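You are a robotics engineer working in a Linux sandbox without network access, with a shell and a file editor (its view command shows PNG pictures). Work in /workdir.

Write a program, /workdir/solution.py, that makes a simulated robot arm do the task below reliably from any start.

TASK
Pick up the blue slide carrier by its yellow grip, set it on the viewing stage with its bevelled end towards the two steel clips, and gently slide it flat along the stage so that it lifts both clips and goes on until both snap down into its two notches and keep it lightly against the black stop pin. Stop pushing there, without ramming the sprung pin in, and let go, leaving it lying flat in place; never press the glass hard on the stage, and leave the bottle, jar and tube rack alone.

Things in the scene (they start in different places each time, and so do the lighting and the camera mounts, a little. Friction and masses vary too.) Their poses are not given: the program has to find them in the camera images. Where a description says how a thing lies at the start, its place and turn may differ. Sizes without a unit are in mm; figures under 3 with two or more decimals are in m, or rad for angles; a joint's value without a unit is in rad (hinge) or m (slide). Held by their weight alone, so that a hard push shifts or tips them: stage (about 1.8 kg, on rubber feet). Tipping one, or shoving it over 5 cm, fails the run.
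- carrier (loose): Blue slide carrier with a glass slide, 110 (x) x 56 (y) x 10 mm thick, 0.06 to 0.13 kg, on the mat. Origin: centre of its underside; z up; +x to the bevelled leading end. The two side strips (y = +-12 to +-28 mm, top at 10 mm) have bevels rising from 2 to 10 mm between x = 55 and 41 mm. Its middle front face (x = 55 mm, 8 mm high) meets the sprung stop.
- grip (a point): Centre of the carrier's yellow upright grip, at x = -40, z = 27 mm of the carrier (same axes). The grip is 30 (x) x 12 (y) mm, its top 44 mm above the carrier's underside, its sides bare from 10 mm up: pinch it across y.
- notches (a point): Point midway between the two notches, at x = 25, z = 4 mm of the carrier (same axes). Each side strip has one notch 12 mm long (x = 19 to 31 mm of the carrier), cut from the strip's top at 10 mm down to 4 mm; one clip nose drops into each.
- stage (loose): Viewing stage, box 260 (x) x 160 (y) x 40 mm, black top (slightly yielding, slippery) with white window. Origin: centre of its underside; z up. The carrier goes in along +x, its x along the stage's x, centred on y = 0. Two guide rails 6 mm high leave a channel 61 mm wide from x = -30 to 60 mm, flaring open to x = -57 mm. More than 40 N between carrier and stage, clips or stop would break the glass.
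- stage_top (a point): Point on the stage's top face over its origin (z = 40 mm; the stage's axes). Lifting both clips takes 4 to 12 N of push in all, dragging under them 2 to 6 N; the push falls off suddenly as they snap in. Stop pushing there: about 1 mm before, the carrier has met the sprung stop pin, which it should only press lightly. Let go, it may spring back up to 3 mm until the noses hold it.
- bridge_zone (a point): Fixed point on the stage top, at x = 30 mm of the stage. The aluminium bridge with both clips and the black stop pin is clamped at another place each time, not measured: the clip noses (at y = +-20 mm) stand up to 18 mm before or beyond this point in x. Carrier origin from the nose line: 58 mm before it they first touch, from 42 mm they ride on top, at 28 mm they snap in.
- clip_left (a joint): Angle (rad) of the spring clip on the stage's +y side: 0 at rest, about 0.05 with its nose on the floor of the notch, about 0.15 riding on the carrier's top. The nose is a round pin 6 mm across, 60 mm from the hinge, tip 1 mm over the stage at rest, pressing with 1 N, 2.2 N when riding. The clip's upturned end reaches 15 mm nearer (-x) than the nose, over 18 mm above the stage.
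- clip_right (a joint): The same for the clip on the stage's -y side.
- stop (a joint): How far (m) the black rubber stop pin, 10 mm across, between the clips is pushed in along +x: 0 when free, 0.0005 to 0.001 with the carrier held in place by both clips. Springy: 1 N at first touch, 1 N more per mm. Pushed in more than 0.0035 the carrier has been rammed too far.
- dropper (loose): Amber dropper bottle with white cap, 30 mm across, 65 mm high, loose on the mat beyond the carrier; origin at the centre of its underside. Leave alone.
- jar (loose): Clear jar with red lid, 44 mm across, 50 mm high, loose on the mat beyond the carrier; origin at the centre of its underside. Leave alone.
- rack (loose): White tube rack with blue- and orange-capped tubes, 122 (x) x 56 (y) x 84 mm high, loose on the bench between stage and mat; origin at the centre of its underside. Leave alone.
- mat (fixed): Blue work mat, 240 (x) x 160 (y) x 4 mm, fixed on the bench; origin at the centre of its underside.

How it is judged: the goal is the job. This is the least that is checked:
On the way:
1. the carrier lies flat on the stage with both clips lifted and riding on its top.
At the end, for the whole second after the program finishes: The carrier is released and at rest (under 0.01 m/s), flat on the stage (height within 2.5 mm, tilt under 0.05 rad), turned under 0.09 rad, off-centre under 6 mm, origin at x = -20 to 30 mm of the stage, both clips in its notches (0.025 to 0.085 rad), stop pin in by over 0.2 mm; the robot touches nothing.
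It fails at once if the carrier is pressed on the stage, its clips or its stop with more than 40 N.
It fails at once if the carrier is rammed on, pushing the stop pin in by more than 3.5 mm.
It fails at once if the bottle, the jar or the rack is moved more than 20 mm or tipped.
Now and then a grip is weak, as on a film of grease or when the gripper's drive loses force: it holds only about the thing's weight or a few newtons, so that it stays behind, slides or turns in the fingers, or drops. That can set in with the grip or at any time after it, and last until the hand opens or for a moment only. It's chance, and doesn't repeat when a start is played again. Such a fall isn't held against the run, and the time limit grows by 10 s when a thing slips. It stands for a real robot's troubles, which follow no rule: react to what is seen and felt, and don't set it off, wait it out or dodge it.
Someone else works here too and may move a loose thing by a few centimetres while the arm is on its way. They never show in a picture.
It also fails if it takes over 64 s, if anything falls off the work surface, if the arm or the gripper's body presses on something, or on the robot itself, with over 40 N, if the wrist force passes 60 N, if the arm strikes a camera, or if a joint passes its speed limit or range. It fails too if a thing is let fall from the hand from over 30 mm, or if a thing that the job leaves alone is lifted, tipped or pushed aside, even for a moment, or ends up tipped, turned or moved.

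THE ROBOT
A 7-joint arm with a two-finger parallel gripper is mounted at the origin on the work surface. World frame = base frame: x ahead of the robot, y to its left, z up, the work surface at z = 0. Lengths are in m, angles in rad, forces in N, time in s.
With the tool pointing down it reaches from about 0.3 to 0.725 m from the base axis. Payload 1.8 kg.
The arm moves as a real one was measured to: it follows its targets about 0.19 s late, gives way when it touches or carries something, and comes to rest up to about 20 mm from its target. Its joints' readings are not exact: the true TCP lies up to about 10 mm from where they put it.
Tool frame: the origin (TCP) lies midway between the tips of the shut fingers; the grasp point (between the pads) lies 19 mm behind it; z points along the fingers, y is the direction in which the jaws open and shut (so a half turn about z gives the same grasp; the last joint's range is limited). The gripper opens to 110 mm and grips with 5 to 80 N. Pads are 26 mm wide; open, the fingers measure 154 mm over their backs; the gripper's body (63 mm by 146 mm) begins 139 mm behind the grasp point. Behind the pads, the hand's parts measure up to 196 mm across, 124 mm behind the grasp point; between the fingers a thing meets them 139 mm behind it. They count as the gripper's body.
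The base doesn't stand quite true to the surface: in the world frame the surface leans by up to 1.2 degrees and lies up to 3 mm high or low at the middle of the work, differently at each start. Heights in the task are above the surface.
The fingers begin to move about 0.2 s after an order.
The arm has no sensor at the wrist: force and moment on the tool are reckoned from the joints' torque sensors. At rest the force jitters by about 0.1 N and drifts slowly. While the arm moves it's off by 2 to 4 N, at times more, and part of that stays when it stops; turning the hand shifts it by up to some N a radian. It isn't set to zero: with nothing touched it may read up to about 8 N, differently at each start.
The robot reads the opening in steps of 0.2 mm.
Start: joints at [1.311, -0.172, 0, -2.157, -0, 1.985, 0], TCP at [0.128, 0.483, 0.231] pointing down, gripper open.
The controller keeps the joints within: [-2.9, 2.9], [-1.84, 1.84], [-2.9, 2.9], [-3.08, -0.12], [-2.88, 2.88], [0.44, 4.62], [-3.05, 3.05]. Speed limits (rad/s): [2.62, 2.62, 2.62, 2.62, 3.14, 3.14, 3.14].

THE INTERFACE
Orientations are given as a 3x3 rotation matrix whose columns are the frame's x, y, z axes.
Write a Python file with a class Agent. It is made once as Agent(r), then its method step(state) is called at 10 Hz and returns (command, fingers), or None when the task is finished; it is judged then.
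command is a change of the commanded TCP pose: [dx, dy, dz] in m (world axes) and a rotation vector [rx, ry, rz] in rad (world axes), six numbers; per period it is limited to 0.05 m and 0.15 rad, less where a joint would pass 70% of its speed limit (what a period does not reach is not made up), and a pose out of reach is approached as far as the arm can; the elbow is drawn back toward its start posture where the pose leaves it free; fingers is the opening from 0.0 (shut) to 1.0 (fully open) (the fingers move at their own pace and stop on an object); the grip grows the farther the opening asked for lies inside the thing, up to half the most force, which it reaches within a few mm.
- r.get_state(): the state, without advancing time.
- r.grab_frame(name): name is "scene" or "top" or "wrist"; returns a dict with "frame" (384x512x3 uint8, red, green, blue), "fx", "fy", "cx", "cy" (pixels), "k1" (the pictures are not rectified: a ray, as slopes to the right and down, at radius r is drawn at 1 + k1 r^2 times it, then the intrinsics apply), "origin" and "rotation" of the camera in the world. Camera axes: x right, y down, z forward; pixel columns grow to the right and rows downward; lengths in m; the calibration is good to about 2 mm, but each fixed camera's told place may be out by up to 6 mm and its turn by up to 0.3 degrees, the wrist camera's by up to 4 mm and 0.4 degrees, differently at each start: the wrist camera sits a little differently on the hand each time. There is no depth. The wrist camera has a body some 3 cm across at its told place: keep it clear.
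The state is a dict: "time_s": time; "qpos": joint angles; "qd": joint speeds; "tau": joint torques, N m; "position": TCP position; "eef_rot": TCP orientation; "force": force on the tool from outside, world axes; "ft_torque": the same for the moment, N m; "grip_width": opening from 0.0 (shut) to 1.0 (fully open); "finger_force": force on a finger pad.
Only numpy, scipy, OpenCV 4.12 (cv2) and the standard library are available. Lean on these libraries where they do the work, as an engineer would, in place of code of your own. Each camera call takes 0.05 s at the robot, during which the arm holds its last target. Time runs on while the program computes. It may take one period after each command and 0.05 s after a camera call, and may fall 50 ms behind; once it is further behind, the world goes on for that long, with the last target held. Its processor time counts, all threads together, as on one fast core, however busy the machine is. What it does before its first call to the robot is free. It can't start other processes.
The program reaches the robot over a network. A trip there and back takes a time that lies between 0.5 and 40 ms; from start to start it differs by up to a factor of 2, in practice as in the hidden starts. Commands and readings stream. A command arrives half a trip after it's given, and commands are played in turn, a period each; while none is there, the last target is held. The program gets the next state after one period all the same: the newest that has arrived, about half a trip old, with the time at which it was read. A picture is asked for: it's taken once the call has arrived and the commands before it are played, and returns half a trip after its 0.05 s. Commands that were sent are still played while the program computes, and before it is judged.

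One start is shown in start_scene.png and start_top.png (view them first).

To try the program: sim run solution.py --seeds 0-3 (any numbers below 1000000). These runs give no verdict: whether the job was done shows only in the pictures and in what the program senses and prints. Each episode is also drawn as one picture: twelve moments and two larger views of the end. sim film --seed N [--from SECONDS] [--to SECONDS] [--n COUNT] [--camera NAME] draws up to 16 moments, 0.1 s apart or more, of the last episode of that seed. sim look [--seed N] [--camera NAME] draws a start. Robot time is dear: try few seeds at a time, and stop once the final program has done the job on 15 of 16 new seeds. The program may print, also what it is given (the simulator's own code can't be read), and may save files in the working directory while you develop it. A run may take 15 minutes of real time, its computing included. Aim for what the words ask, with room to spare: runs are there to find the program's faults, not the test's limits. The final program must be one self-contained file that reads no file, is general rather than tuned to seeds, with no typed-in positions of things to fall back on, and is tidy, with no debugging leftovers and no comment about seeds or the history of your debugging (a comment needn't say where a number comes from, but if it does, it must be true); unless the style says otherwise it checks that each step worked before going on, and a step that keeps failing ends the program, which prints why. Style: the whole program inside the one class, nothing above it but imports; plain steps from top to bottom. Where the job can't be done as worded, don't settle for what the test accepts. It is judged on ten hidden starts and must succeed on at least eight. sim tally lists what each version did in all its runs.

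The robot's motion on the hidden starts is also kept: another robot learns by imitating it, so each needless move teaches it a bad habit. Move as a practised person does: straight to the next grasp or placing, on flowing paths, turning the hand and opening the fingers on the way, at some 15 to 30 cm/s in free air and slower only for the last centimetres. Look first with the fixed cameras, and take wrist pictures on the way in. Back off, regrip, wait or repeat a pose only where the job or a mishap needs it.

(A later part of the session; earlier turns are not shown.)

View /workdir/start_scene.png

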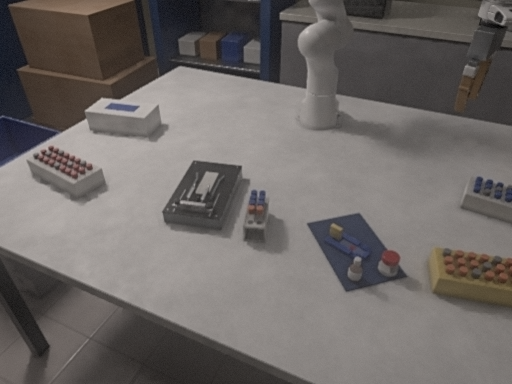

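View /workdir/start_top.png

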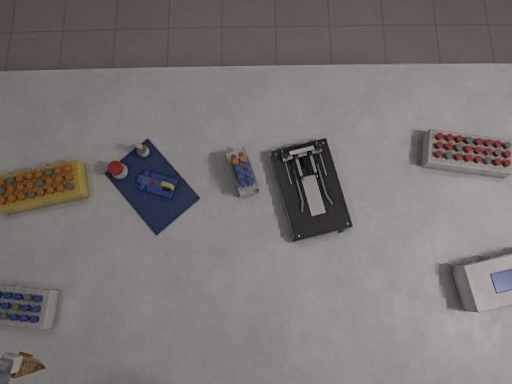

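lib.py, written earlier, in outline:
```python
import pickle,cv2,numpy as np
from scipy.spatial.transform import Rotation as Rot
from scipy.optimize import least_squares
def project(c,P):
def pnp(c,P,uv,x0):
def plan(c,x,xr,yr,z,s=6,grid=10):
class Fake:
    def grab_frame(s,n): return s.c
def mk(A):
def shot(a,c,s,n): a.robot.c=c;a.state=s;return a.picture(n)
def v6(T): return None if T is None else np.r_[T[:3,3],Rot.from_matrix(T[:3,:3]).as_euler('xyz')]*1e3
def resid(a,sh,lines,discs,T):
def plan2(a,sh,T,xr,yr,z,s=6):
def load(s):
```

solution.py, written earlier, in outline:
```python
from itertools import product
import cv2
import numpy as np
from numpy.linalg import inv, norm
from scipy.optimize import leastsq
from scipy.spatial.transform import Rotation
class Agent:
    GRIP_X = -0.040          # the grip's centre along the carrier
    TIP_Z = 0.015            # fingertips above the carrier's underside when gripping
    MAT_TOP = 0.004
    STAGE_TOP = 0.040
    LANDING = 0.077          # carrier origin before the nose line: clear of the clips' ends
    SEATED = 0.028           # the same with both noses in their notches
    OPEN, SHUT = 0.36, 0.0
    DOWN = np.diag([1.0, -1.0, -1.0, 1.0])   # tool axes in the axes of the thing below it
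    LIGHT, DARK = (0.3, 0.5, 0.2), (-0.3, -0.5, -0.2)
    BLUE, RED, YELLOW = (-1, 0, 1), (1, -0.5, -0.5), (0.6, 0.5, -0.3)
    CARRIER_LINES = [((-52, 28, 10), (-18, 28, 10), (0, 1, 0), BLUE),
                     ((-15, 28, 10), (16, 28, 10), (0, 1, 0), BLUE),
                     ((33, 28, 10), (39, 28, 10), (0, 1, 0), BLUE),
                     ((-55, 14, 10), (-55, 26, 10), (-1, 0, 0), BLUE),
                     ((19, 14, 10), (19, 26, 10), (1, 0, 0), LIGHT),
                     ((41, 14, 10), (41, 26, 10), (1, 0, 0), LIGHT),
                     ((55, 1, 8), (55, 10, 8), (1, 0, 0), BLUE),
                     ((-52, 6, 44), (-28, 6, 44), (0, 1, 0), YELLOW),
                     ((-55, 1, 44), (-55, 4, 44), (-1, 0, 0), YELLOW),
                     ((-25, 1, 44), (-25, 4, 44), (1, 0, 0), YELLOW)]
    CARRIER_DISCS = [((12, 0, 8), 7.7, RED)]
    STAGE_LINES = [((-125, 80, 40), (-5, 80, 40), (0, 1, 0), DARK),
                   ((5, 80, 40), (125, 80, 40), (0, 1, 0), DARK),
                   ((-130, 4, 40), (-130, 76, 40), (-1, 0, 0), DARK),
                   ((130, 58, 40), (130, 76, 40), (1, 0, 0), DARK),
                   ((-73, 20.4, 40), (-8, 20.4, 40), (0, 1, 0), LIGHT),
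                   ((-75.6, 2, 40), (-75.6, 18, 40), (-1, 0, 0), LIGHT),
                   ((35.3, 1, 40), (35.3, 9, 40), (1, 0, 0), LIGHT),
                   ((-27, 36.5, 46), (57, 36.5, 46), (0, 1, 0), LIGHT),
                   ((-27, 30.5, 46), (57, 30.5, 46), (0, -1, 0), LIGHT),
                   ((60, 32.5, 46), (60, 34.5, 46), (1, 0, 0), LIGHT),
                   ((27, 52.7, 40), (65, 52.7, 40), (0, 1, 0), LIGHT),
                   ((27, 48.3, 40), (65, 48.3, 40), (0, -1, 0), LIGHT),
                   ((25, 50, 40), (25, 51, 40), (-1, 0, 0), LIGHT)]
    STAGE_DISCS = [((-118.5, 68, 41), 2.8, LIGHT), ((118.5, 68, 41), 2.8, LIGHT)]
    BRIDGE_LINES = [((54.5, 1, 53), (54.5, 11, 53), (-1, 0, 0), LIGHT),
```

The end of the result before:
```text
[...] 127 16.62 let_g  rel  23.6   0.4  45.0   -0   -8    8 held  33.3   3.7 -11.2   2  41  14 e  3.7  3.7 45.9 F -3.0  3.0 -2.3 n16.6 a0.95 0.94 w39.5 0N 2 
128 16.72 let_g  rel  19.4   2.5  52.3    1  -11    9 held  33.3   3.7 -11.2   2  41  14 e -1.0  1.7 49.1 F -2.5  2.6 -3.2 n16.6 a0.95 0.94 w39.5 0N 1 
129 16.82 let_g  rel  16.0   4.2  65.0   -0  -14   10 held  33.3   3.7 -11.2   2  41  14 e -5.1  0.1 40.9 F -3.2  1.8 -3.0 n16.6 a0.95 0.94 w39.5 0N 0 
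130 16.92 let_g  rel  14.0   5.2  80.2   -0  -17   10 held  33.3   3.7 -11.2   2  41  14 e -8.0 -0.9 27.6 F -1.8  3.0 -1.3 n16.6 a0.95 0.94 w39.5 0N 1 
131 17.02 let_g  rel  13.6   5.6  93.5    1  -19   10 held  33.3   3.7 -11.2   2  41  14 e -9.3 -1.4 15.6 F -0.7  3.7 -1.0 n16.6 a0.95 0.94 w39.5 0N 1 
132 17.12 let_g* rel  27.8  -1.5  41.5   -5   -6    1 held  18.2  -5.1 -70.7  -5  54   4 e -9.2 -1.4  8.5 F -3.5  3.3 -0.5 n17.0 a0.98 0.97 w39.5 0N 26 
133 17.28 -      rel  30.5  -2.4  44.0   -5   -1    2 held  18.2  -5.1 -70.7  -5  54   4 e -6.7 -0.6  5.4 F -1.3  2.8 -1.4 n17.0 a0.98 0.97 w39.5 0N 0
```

```bash
cd /workdir; cat > crops.py <<'E'
from lib import *
import sys
L,S=load(sys.argv[1]); W=[s for s in S if s[1]=='wrist']; ims=[]
for i in map(int,sys.argv[2:]):
    s=min(W,key=lambda s:abs(s[0]-i)); im=cv2.resize(np.clip(s[2]['frame'][:270,185:365]*1.4,0,255).astype(np.uint8),None,fx=3,fy=3,interpolation=cv2.INTER_CUBIC)
    cv2.putText(im,str(s[0]),(5,20),0,.7,(0,255,0),2);ims.append(im)
while len(ims)%3: ims.append(ims[0]*0)
cv2.imwrite('v.png',np.vstack([np.hstack(ims[i:i+3]) for i in range(0,len(ims),3)])[...,::-1])
E
python3 crops.py 4 57 87 107 110 120 132
```

View /workdir/v.png

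View /workdir/pics/film_14_4.png

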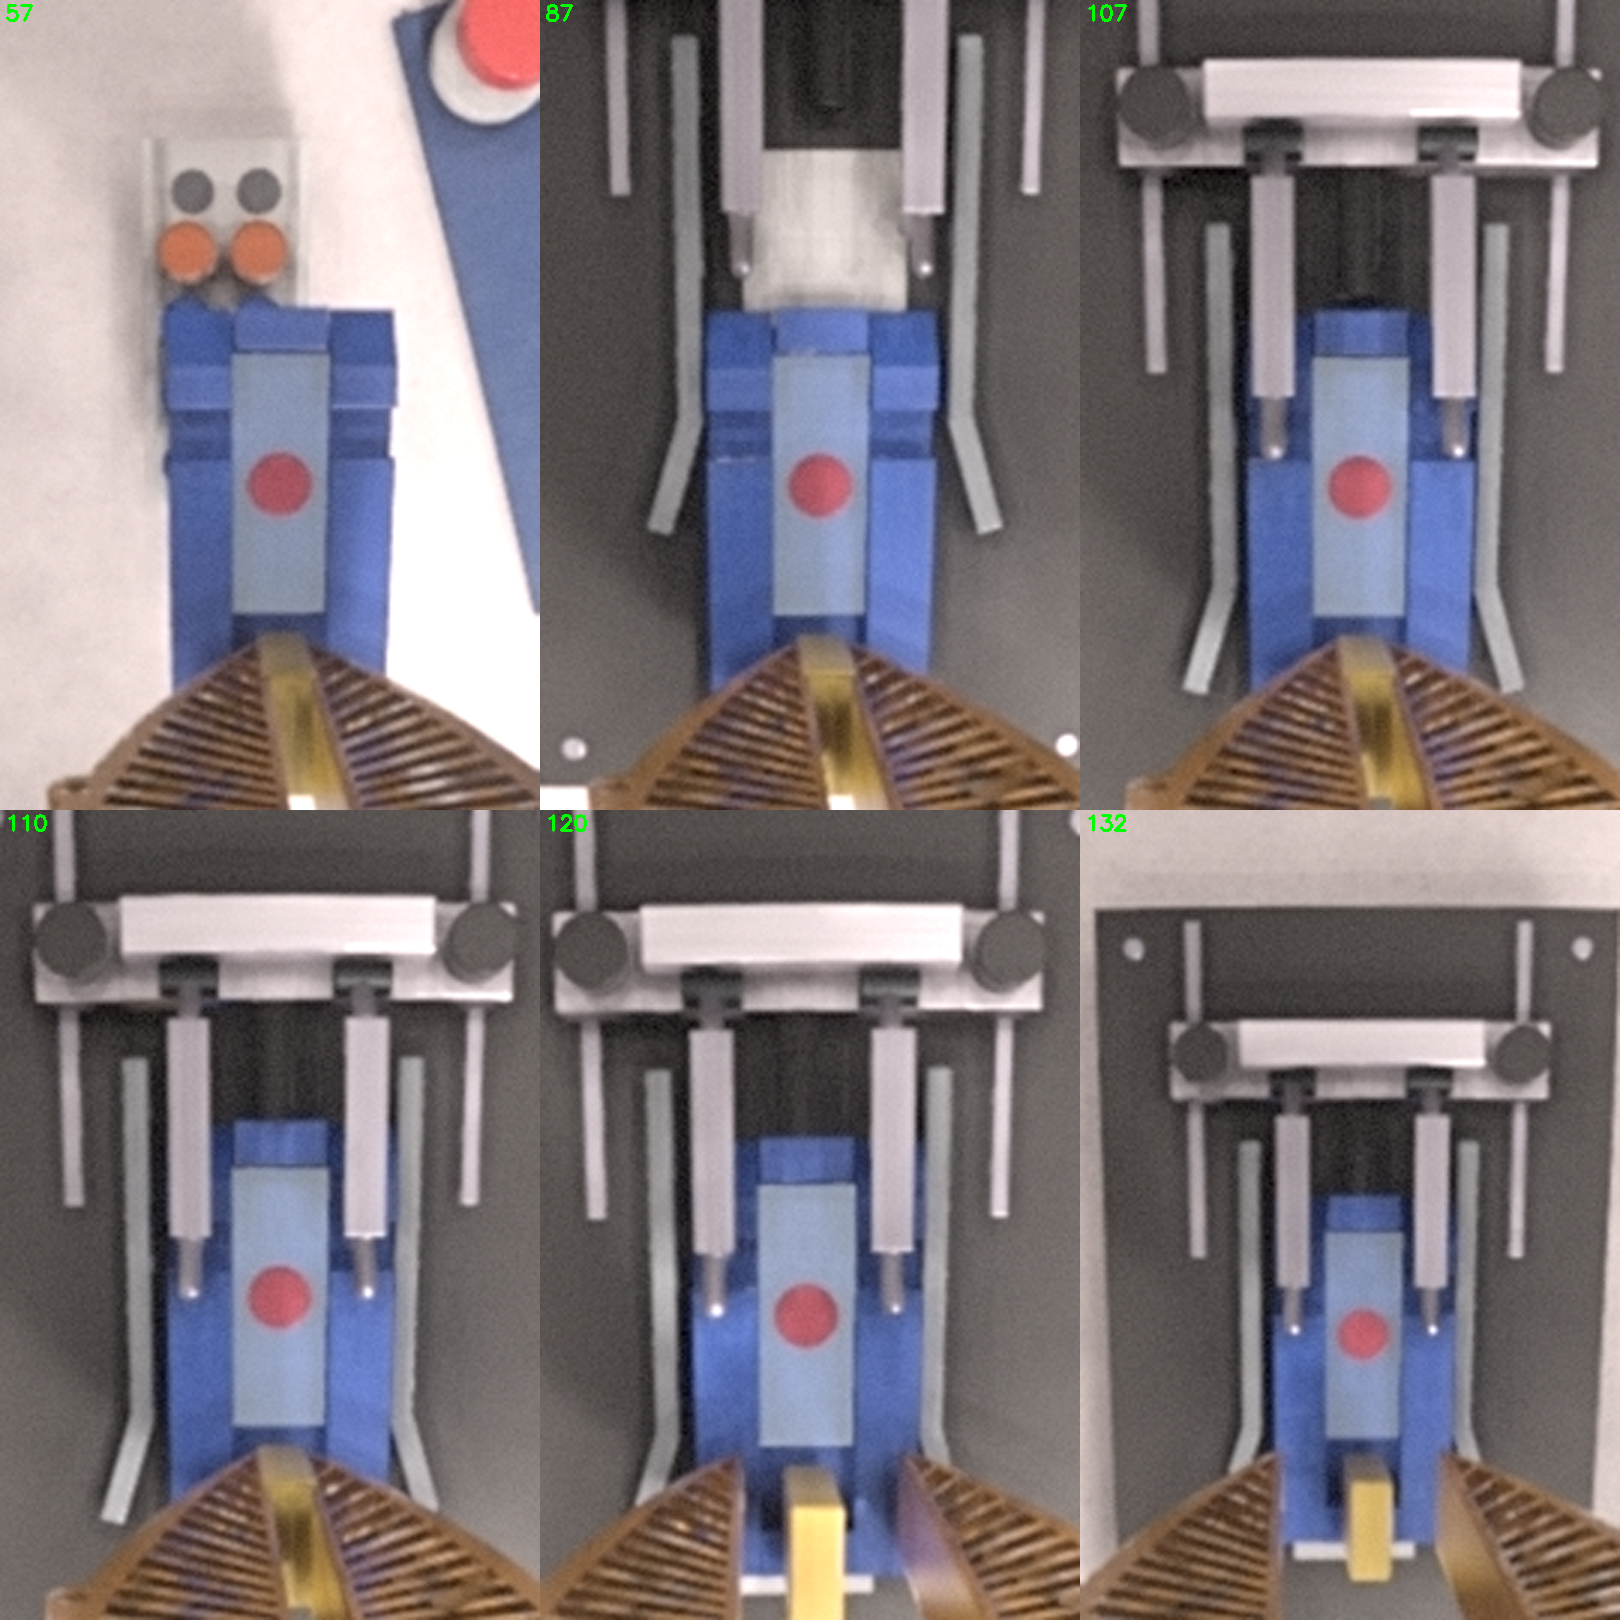

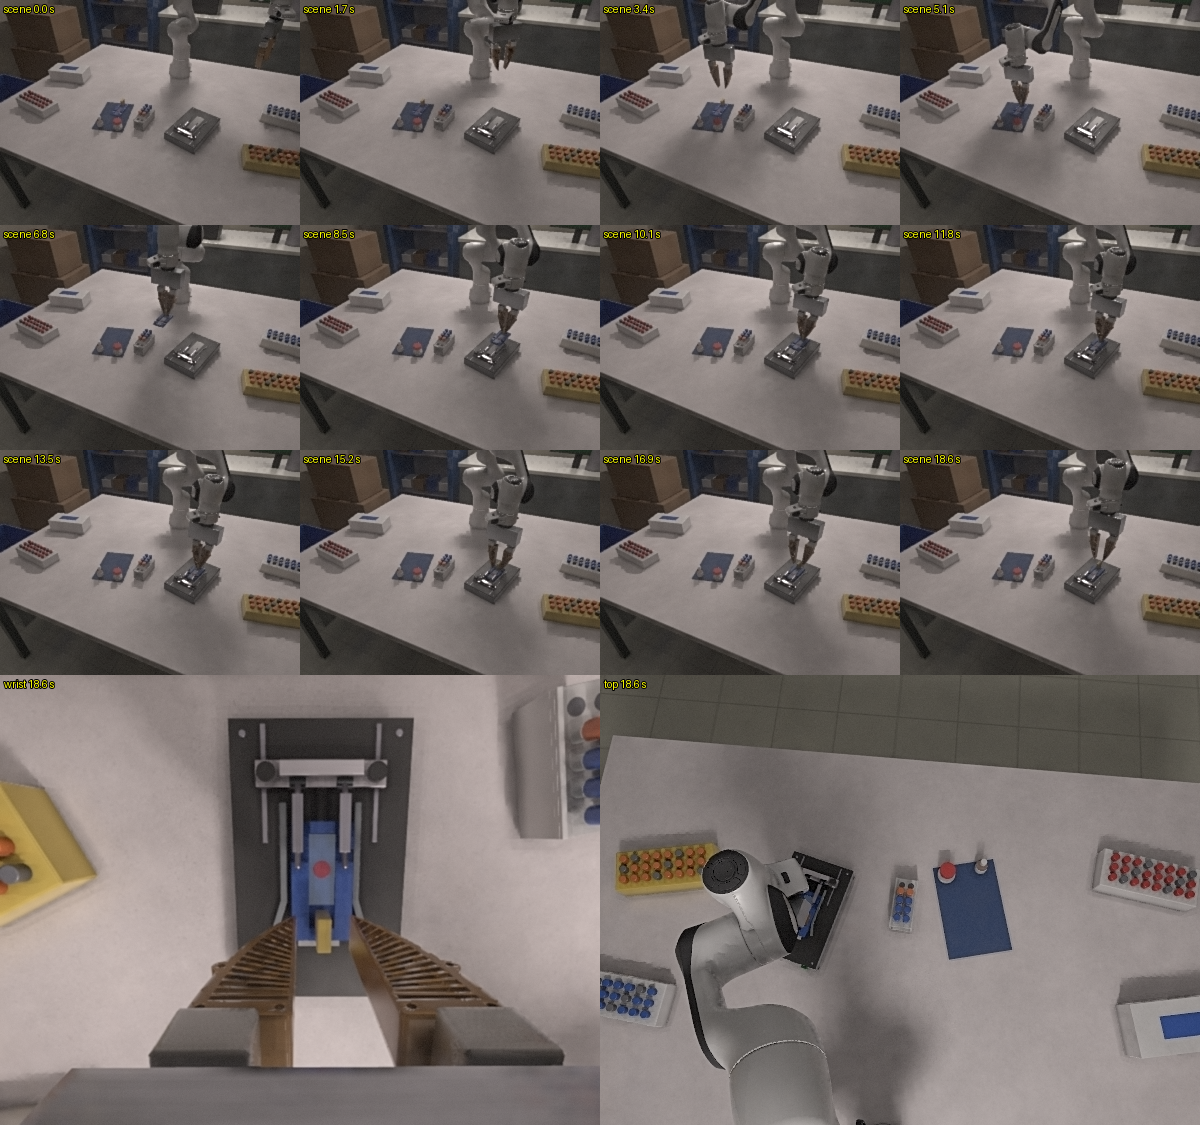

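```bash
cd /workdir; cat > m5.py <<'E'
from lib import *
from solution import Agent
import sys
a=mk(Agent); L,S=load(4)
LI=a.LIGHT
lines=a.CARRIER_LINES+[((-20,1,8),(-20,10,8),(-1,0,0),LI),((-18,11.5,8),(16,11.5,8),(0,1,0),LI),((44,1,8),(44,10,8),(1,0,0),LI)]
leaf=a.edge_model([((2,25,61.3),(45,25,61.3),(0,1,0),LI),((2,15,61.3),(45,15,61.3),(0,-1,0),LI),((48,16,61.3),(48,24,61.3),(1,0,0),LI),((-.3,23,61.3),(-.3,24.5,61.3),(-1,0,0),LI),((-.3,15.5,61.3),(-.3,17,61.3),(-1,0,0),LI)])
for i,n,c,st in S:
    if n!='wrist' or i<75 or (i%3 and not 103<i<111): continue
    l=L[i];a.mount=l['mount'];sh=shot(a,c,st,n);B=l['stage']@a.pose((l['noses'],0,0))
    out=[]
    for m in np.split(leaf,2):
        T=B@a.pose((.060,0,.058)); mm=m-np.r_[.060,0,.058,np.zeros(6)]
        F,ag=a.fit(sh,mm,T@a.pose(rotvec=(0,.08,0)),(1e-5,1e-5,1e-5,1e-5,.2,1e-5),(3,2)); out+=[a.rotvec(inv(T)@F)[1]*100,ag]
    r=inv(l['stage'])@l['carrier'];C=l['stage']@a.pose((r[0,3],r[1,3],.04),(0,0,a.heading(r)))
    C,_=a.fit(sh,a.carrier_edges,C,(.002,.002,1e-5,1e-5,1e-5,.02),(3,2))
    print(i,'%.1f'%((l['noses']-(inv(l['stage'])@C)[0,3])*1e3),np.array(out),resid(a,sh,a.BRIDGE_LINES+a.CLIP_LINES,[],B),resid(a,sh,lines,a.CARRIER_DISCS,C))
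    if i%12==0: print('       ',resid(a,a.hide(sh,C,[a.box((-56, 56), (-28.5, 28.5), (0, 10))]),a.STAGE_LINES,a.STAGE_DISCS,l['stage']),v6(l['stage']))
E
python3 m5.py
```

```text
75 78.2 [1.36 0.89 3.64 0.79] [  nan   nan   nan   nan -0.15] [ 0.02 -0.01  0.13   nan   nan -0.23  0.89   nan   nan   nan   nan -1.72 -0.58 -0.07]
81 76.4 [1.52 0.85 1.24 0.85] [ nan  nan  nan  nan -0.1] [ 0.15  0.21  1.06   nan -1.07  0.12  0.13   nan   nan   nan  2.14  0.17 -0.36  0.13]
87 74.9 [2.53 0.85 0.55 0.81] [  nan   nan   nan   nan -0.23] [ 0.18  0.43  0.58   nan -0.07  0.01  0.04   nan   nan   nan  1.4   0.02 -0.52  0.07]
90 73.7 [2.98 0.86 2.21 0.89] [  nan   nan   nan   nan -0.35] [ 0.44  0.52  0.49   nan -0.42  0.08  0.13   nan   nan   nan  1.09  0.03 -0.6   0.04]
93 67.4 [0.34 0.81 0.38 0.91] [ nan 0.24  nan 0.73 0.24] [ 0.51  0.58  0.46   nan -0.17  0.02  0.22   nan   nan   nan  1.18  0.04 -0.31  0.06]
96 60.7 [-0.88  0.81  1.54  0.81] [0.37 0.39  nan 0.5  0.34] [ 0.52  0.56  0.51   nan -0.35  0.11  0.22   nan   nan   nan  1.23  0.07 -0.38  0.07]
        [ 0.01 -0.03   nan   nan   nan   nan -0.    0.08 -0.08 -0.34 -0.08 -0.07 -0.04   nan   nan] [ 553.74  246.68    8.92   -9.35   -6.08 -230.09]
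99 57.4 [-0.1   0.62  1.07  0.94] [-0.01  0.12   nan  0.62  0.22] [ 0.43  0.54  0.42   nan -0.3   0.04  0.1    nan   nan   nan  1.05  0.06 -0.25  0.04]
102 49.4 [10.82  0.56  8.67  0.78] [-0.14 -0.03   nan  1.83 -1.2 ] [ 0.35  0.43  0.54   nan -0.12 -0.1   0.11   nan   nan   nan  0.91  0.12 -0.3   0.02]
104 45.7 [14.87  0.62 13.43  0.84] [-0.29 -0.13   nan   nan -1.64] [ 0.33  0.38  0.28   nan -0.17  0.21  0.05   nan   nan   nan  0.87  0.15 -0.46 -0.01]
105 44.1 [17.02  0.59 16.41  0.62] [ 0.02  0.07   nan   nan -1.9 ] [ 0.5   0.38  0.16   nan -0.32 -0.01  0.12   nan   nan   nan  0.82  0.16 -0.34  0.03]
106 39.5 [20.31  0.81 17.57  0.69] [-0.19 -0.25   nan   nan   nan] [ 0.4   0.46  0.25   nan -0.29  0.05  0.09   nan   nan   nan  0.8   0.1  -0.32  0.03]
107 32.6 [20.89  0.56 18.54  0.66] [-0.3  -0.4  -1.78   nan -1.84] [ 0.42  0.42  1.23   nan -0.36 -0.22  0.21   nan   nan   nan  1.01  0.2  -0.41  0.03]
108 26.8 [14.81  0.69  6.89  0.88] [-0.86 -0.88 -0.99  1.82 -0.84] [ 0.36  0.35  0.95   nan -0.12 -0.28  0.16   nan   nan   nan  0.91  0.19 -0.4  -0.04]
        [-0.02  0.01   nan   nan   nan   nan   nan  0.13 -0.15  0.31 -0.08 -0.06 -0.05   nan  0.31] [ 553.1   245.88    8.83   -6.48   -4.17 -230.1 ]
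108 26.8 [15.21  0.75  7.91  0.84] [-0.86 -0.88 -0.99  1.85 -0.86] [ 0.33  0.37  0.98   nan -0.08 -0.15  0.26   nan   nan   nan  0.9   0.21 -0.4  -0.01]
        [-0.01 -0.02   nan   nan   nan   nan   nan  0.09 -0.21  0.32 -0.07  0.02 -0.05   nan  0.26] [ 553.1   245.88    8.83   -6.48   -4.17 -230.1 ]
109 26.7 [15.1   0.75  7.99  0.78] [-0.86 -0.91 -0.98  1.84 -0.86] [ 0.31  0.36  0.96   nan -0.06 -0.33  0.12   nan   nan   nan  1.    0.21 -0.43 -0.01]
110 26.7 [15.28  0.75  7.59  0.88] [-0.87 -0.94 -0.97  1.84 -0.87] [ 0.24  0.36  0.98   nan -0.09 -0.21  0.17   nan   nan   nan  0.9   0.22 -0.42 -0.04]
111 26.8 [15.15  0.72  7.84  0.84] [-0.87 -0.91 -0.97  1.85 -0.86] [ 0.26  0.34  0.97   nan -0.13 -0.08  0.19   nan   nan   nan  0.93  0.21 -0.4  -0.02]
114 26.8 [14.66  0.69  7.4   0.88] [-0.86 -0.91 -1.    1.78 -0.82] [ 0.34  0.37  0.95   nan -0.15 -0.19  0.15   nan   nan   nan  0.94  0.19 -0.42 -0.01]
117 27.9 [14.33  0.69  5.99  0.81] [-0.81 -0.9  -0.75  1.78 -0.71] [ 0.42  0.39  0.79  0.3  -0.31 -0.2   0.11 -0.2   0.02 -0.42  0.78  0.14 -0.29 -0.05]
120 27.8 [16.61  0.62  6.12  0.81] [-0.95 -1.05 -0.68  1.79 -0.8 ] [ 0.31  0.4   0.89  0.29 -0.46 -0.03  0.16 -0.04  0.19 -0.51  1.01  0.11 -0.25 -0.1 ]
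        [ 0.06  0.03 -0.21   nan   nan  0.05   nan  0.12 -0.17  0.13 -0.07 -0.08  0.09   nan  0.4 ] [ 553.12  245.82    8.46   -5.96   -5.14 -229.92]
123 27.8 [15.93  0.62  6.23  0.88] [-0.94 -0.97 -0.72  1.75 -0.66] [ 0.35  0.41  0.9   0.34 -0.31  0.08  0.23 -0.05  0.2  -0.52  1.04  0.11 -0.26 -0.1 ]
132 28.1 [12.93  0.88  3.33  0.88] [-0.54 -0.46  0.57  1.39 -0.19] [ 0.43  0.49  1.01  0.1  -0.55 -0.24  0.13  0.24  0.03 -0.7   1.    0.17 -0.4  -0.02]
        [ 0.02 -0.04 -0.09  0.23   nan  0.16   nan  0.15 -0.3   0.08 -0.08  0.05  0.42   nan  0.09] [ 553.97  243.77    8.62   -6.12   -6.23 -231.39]
```

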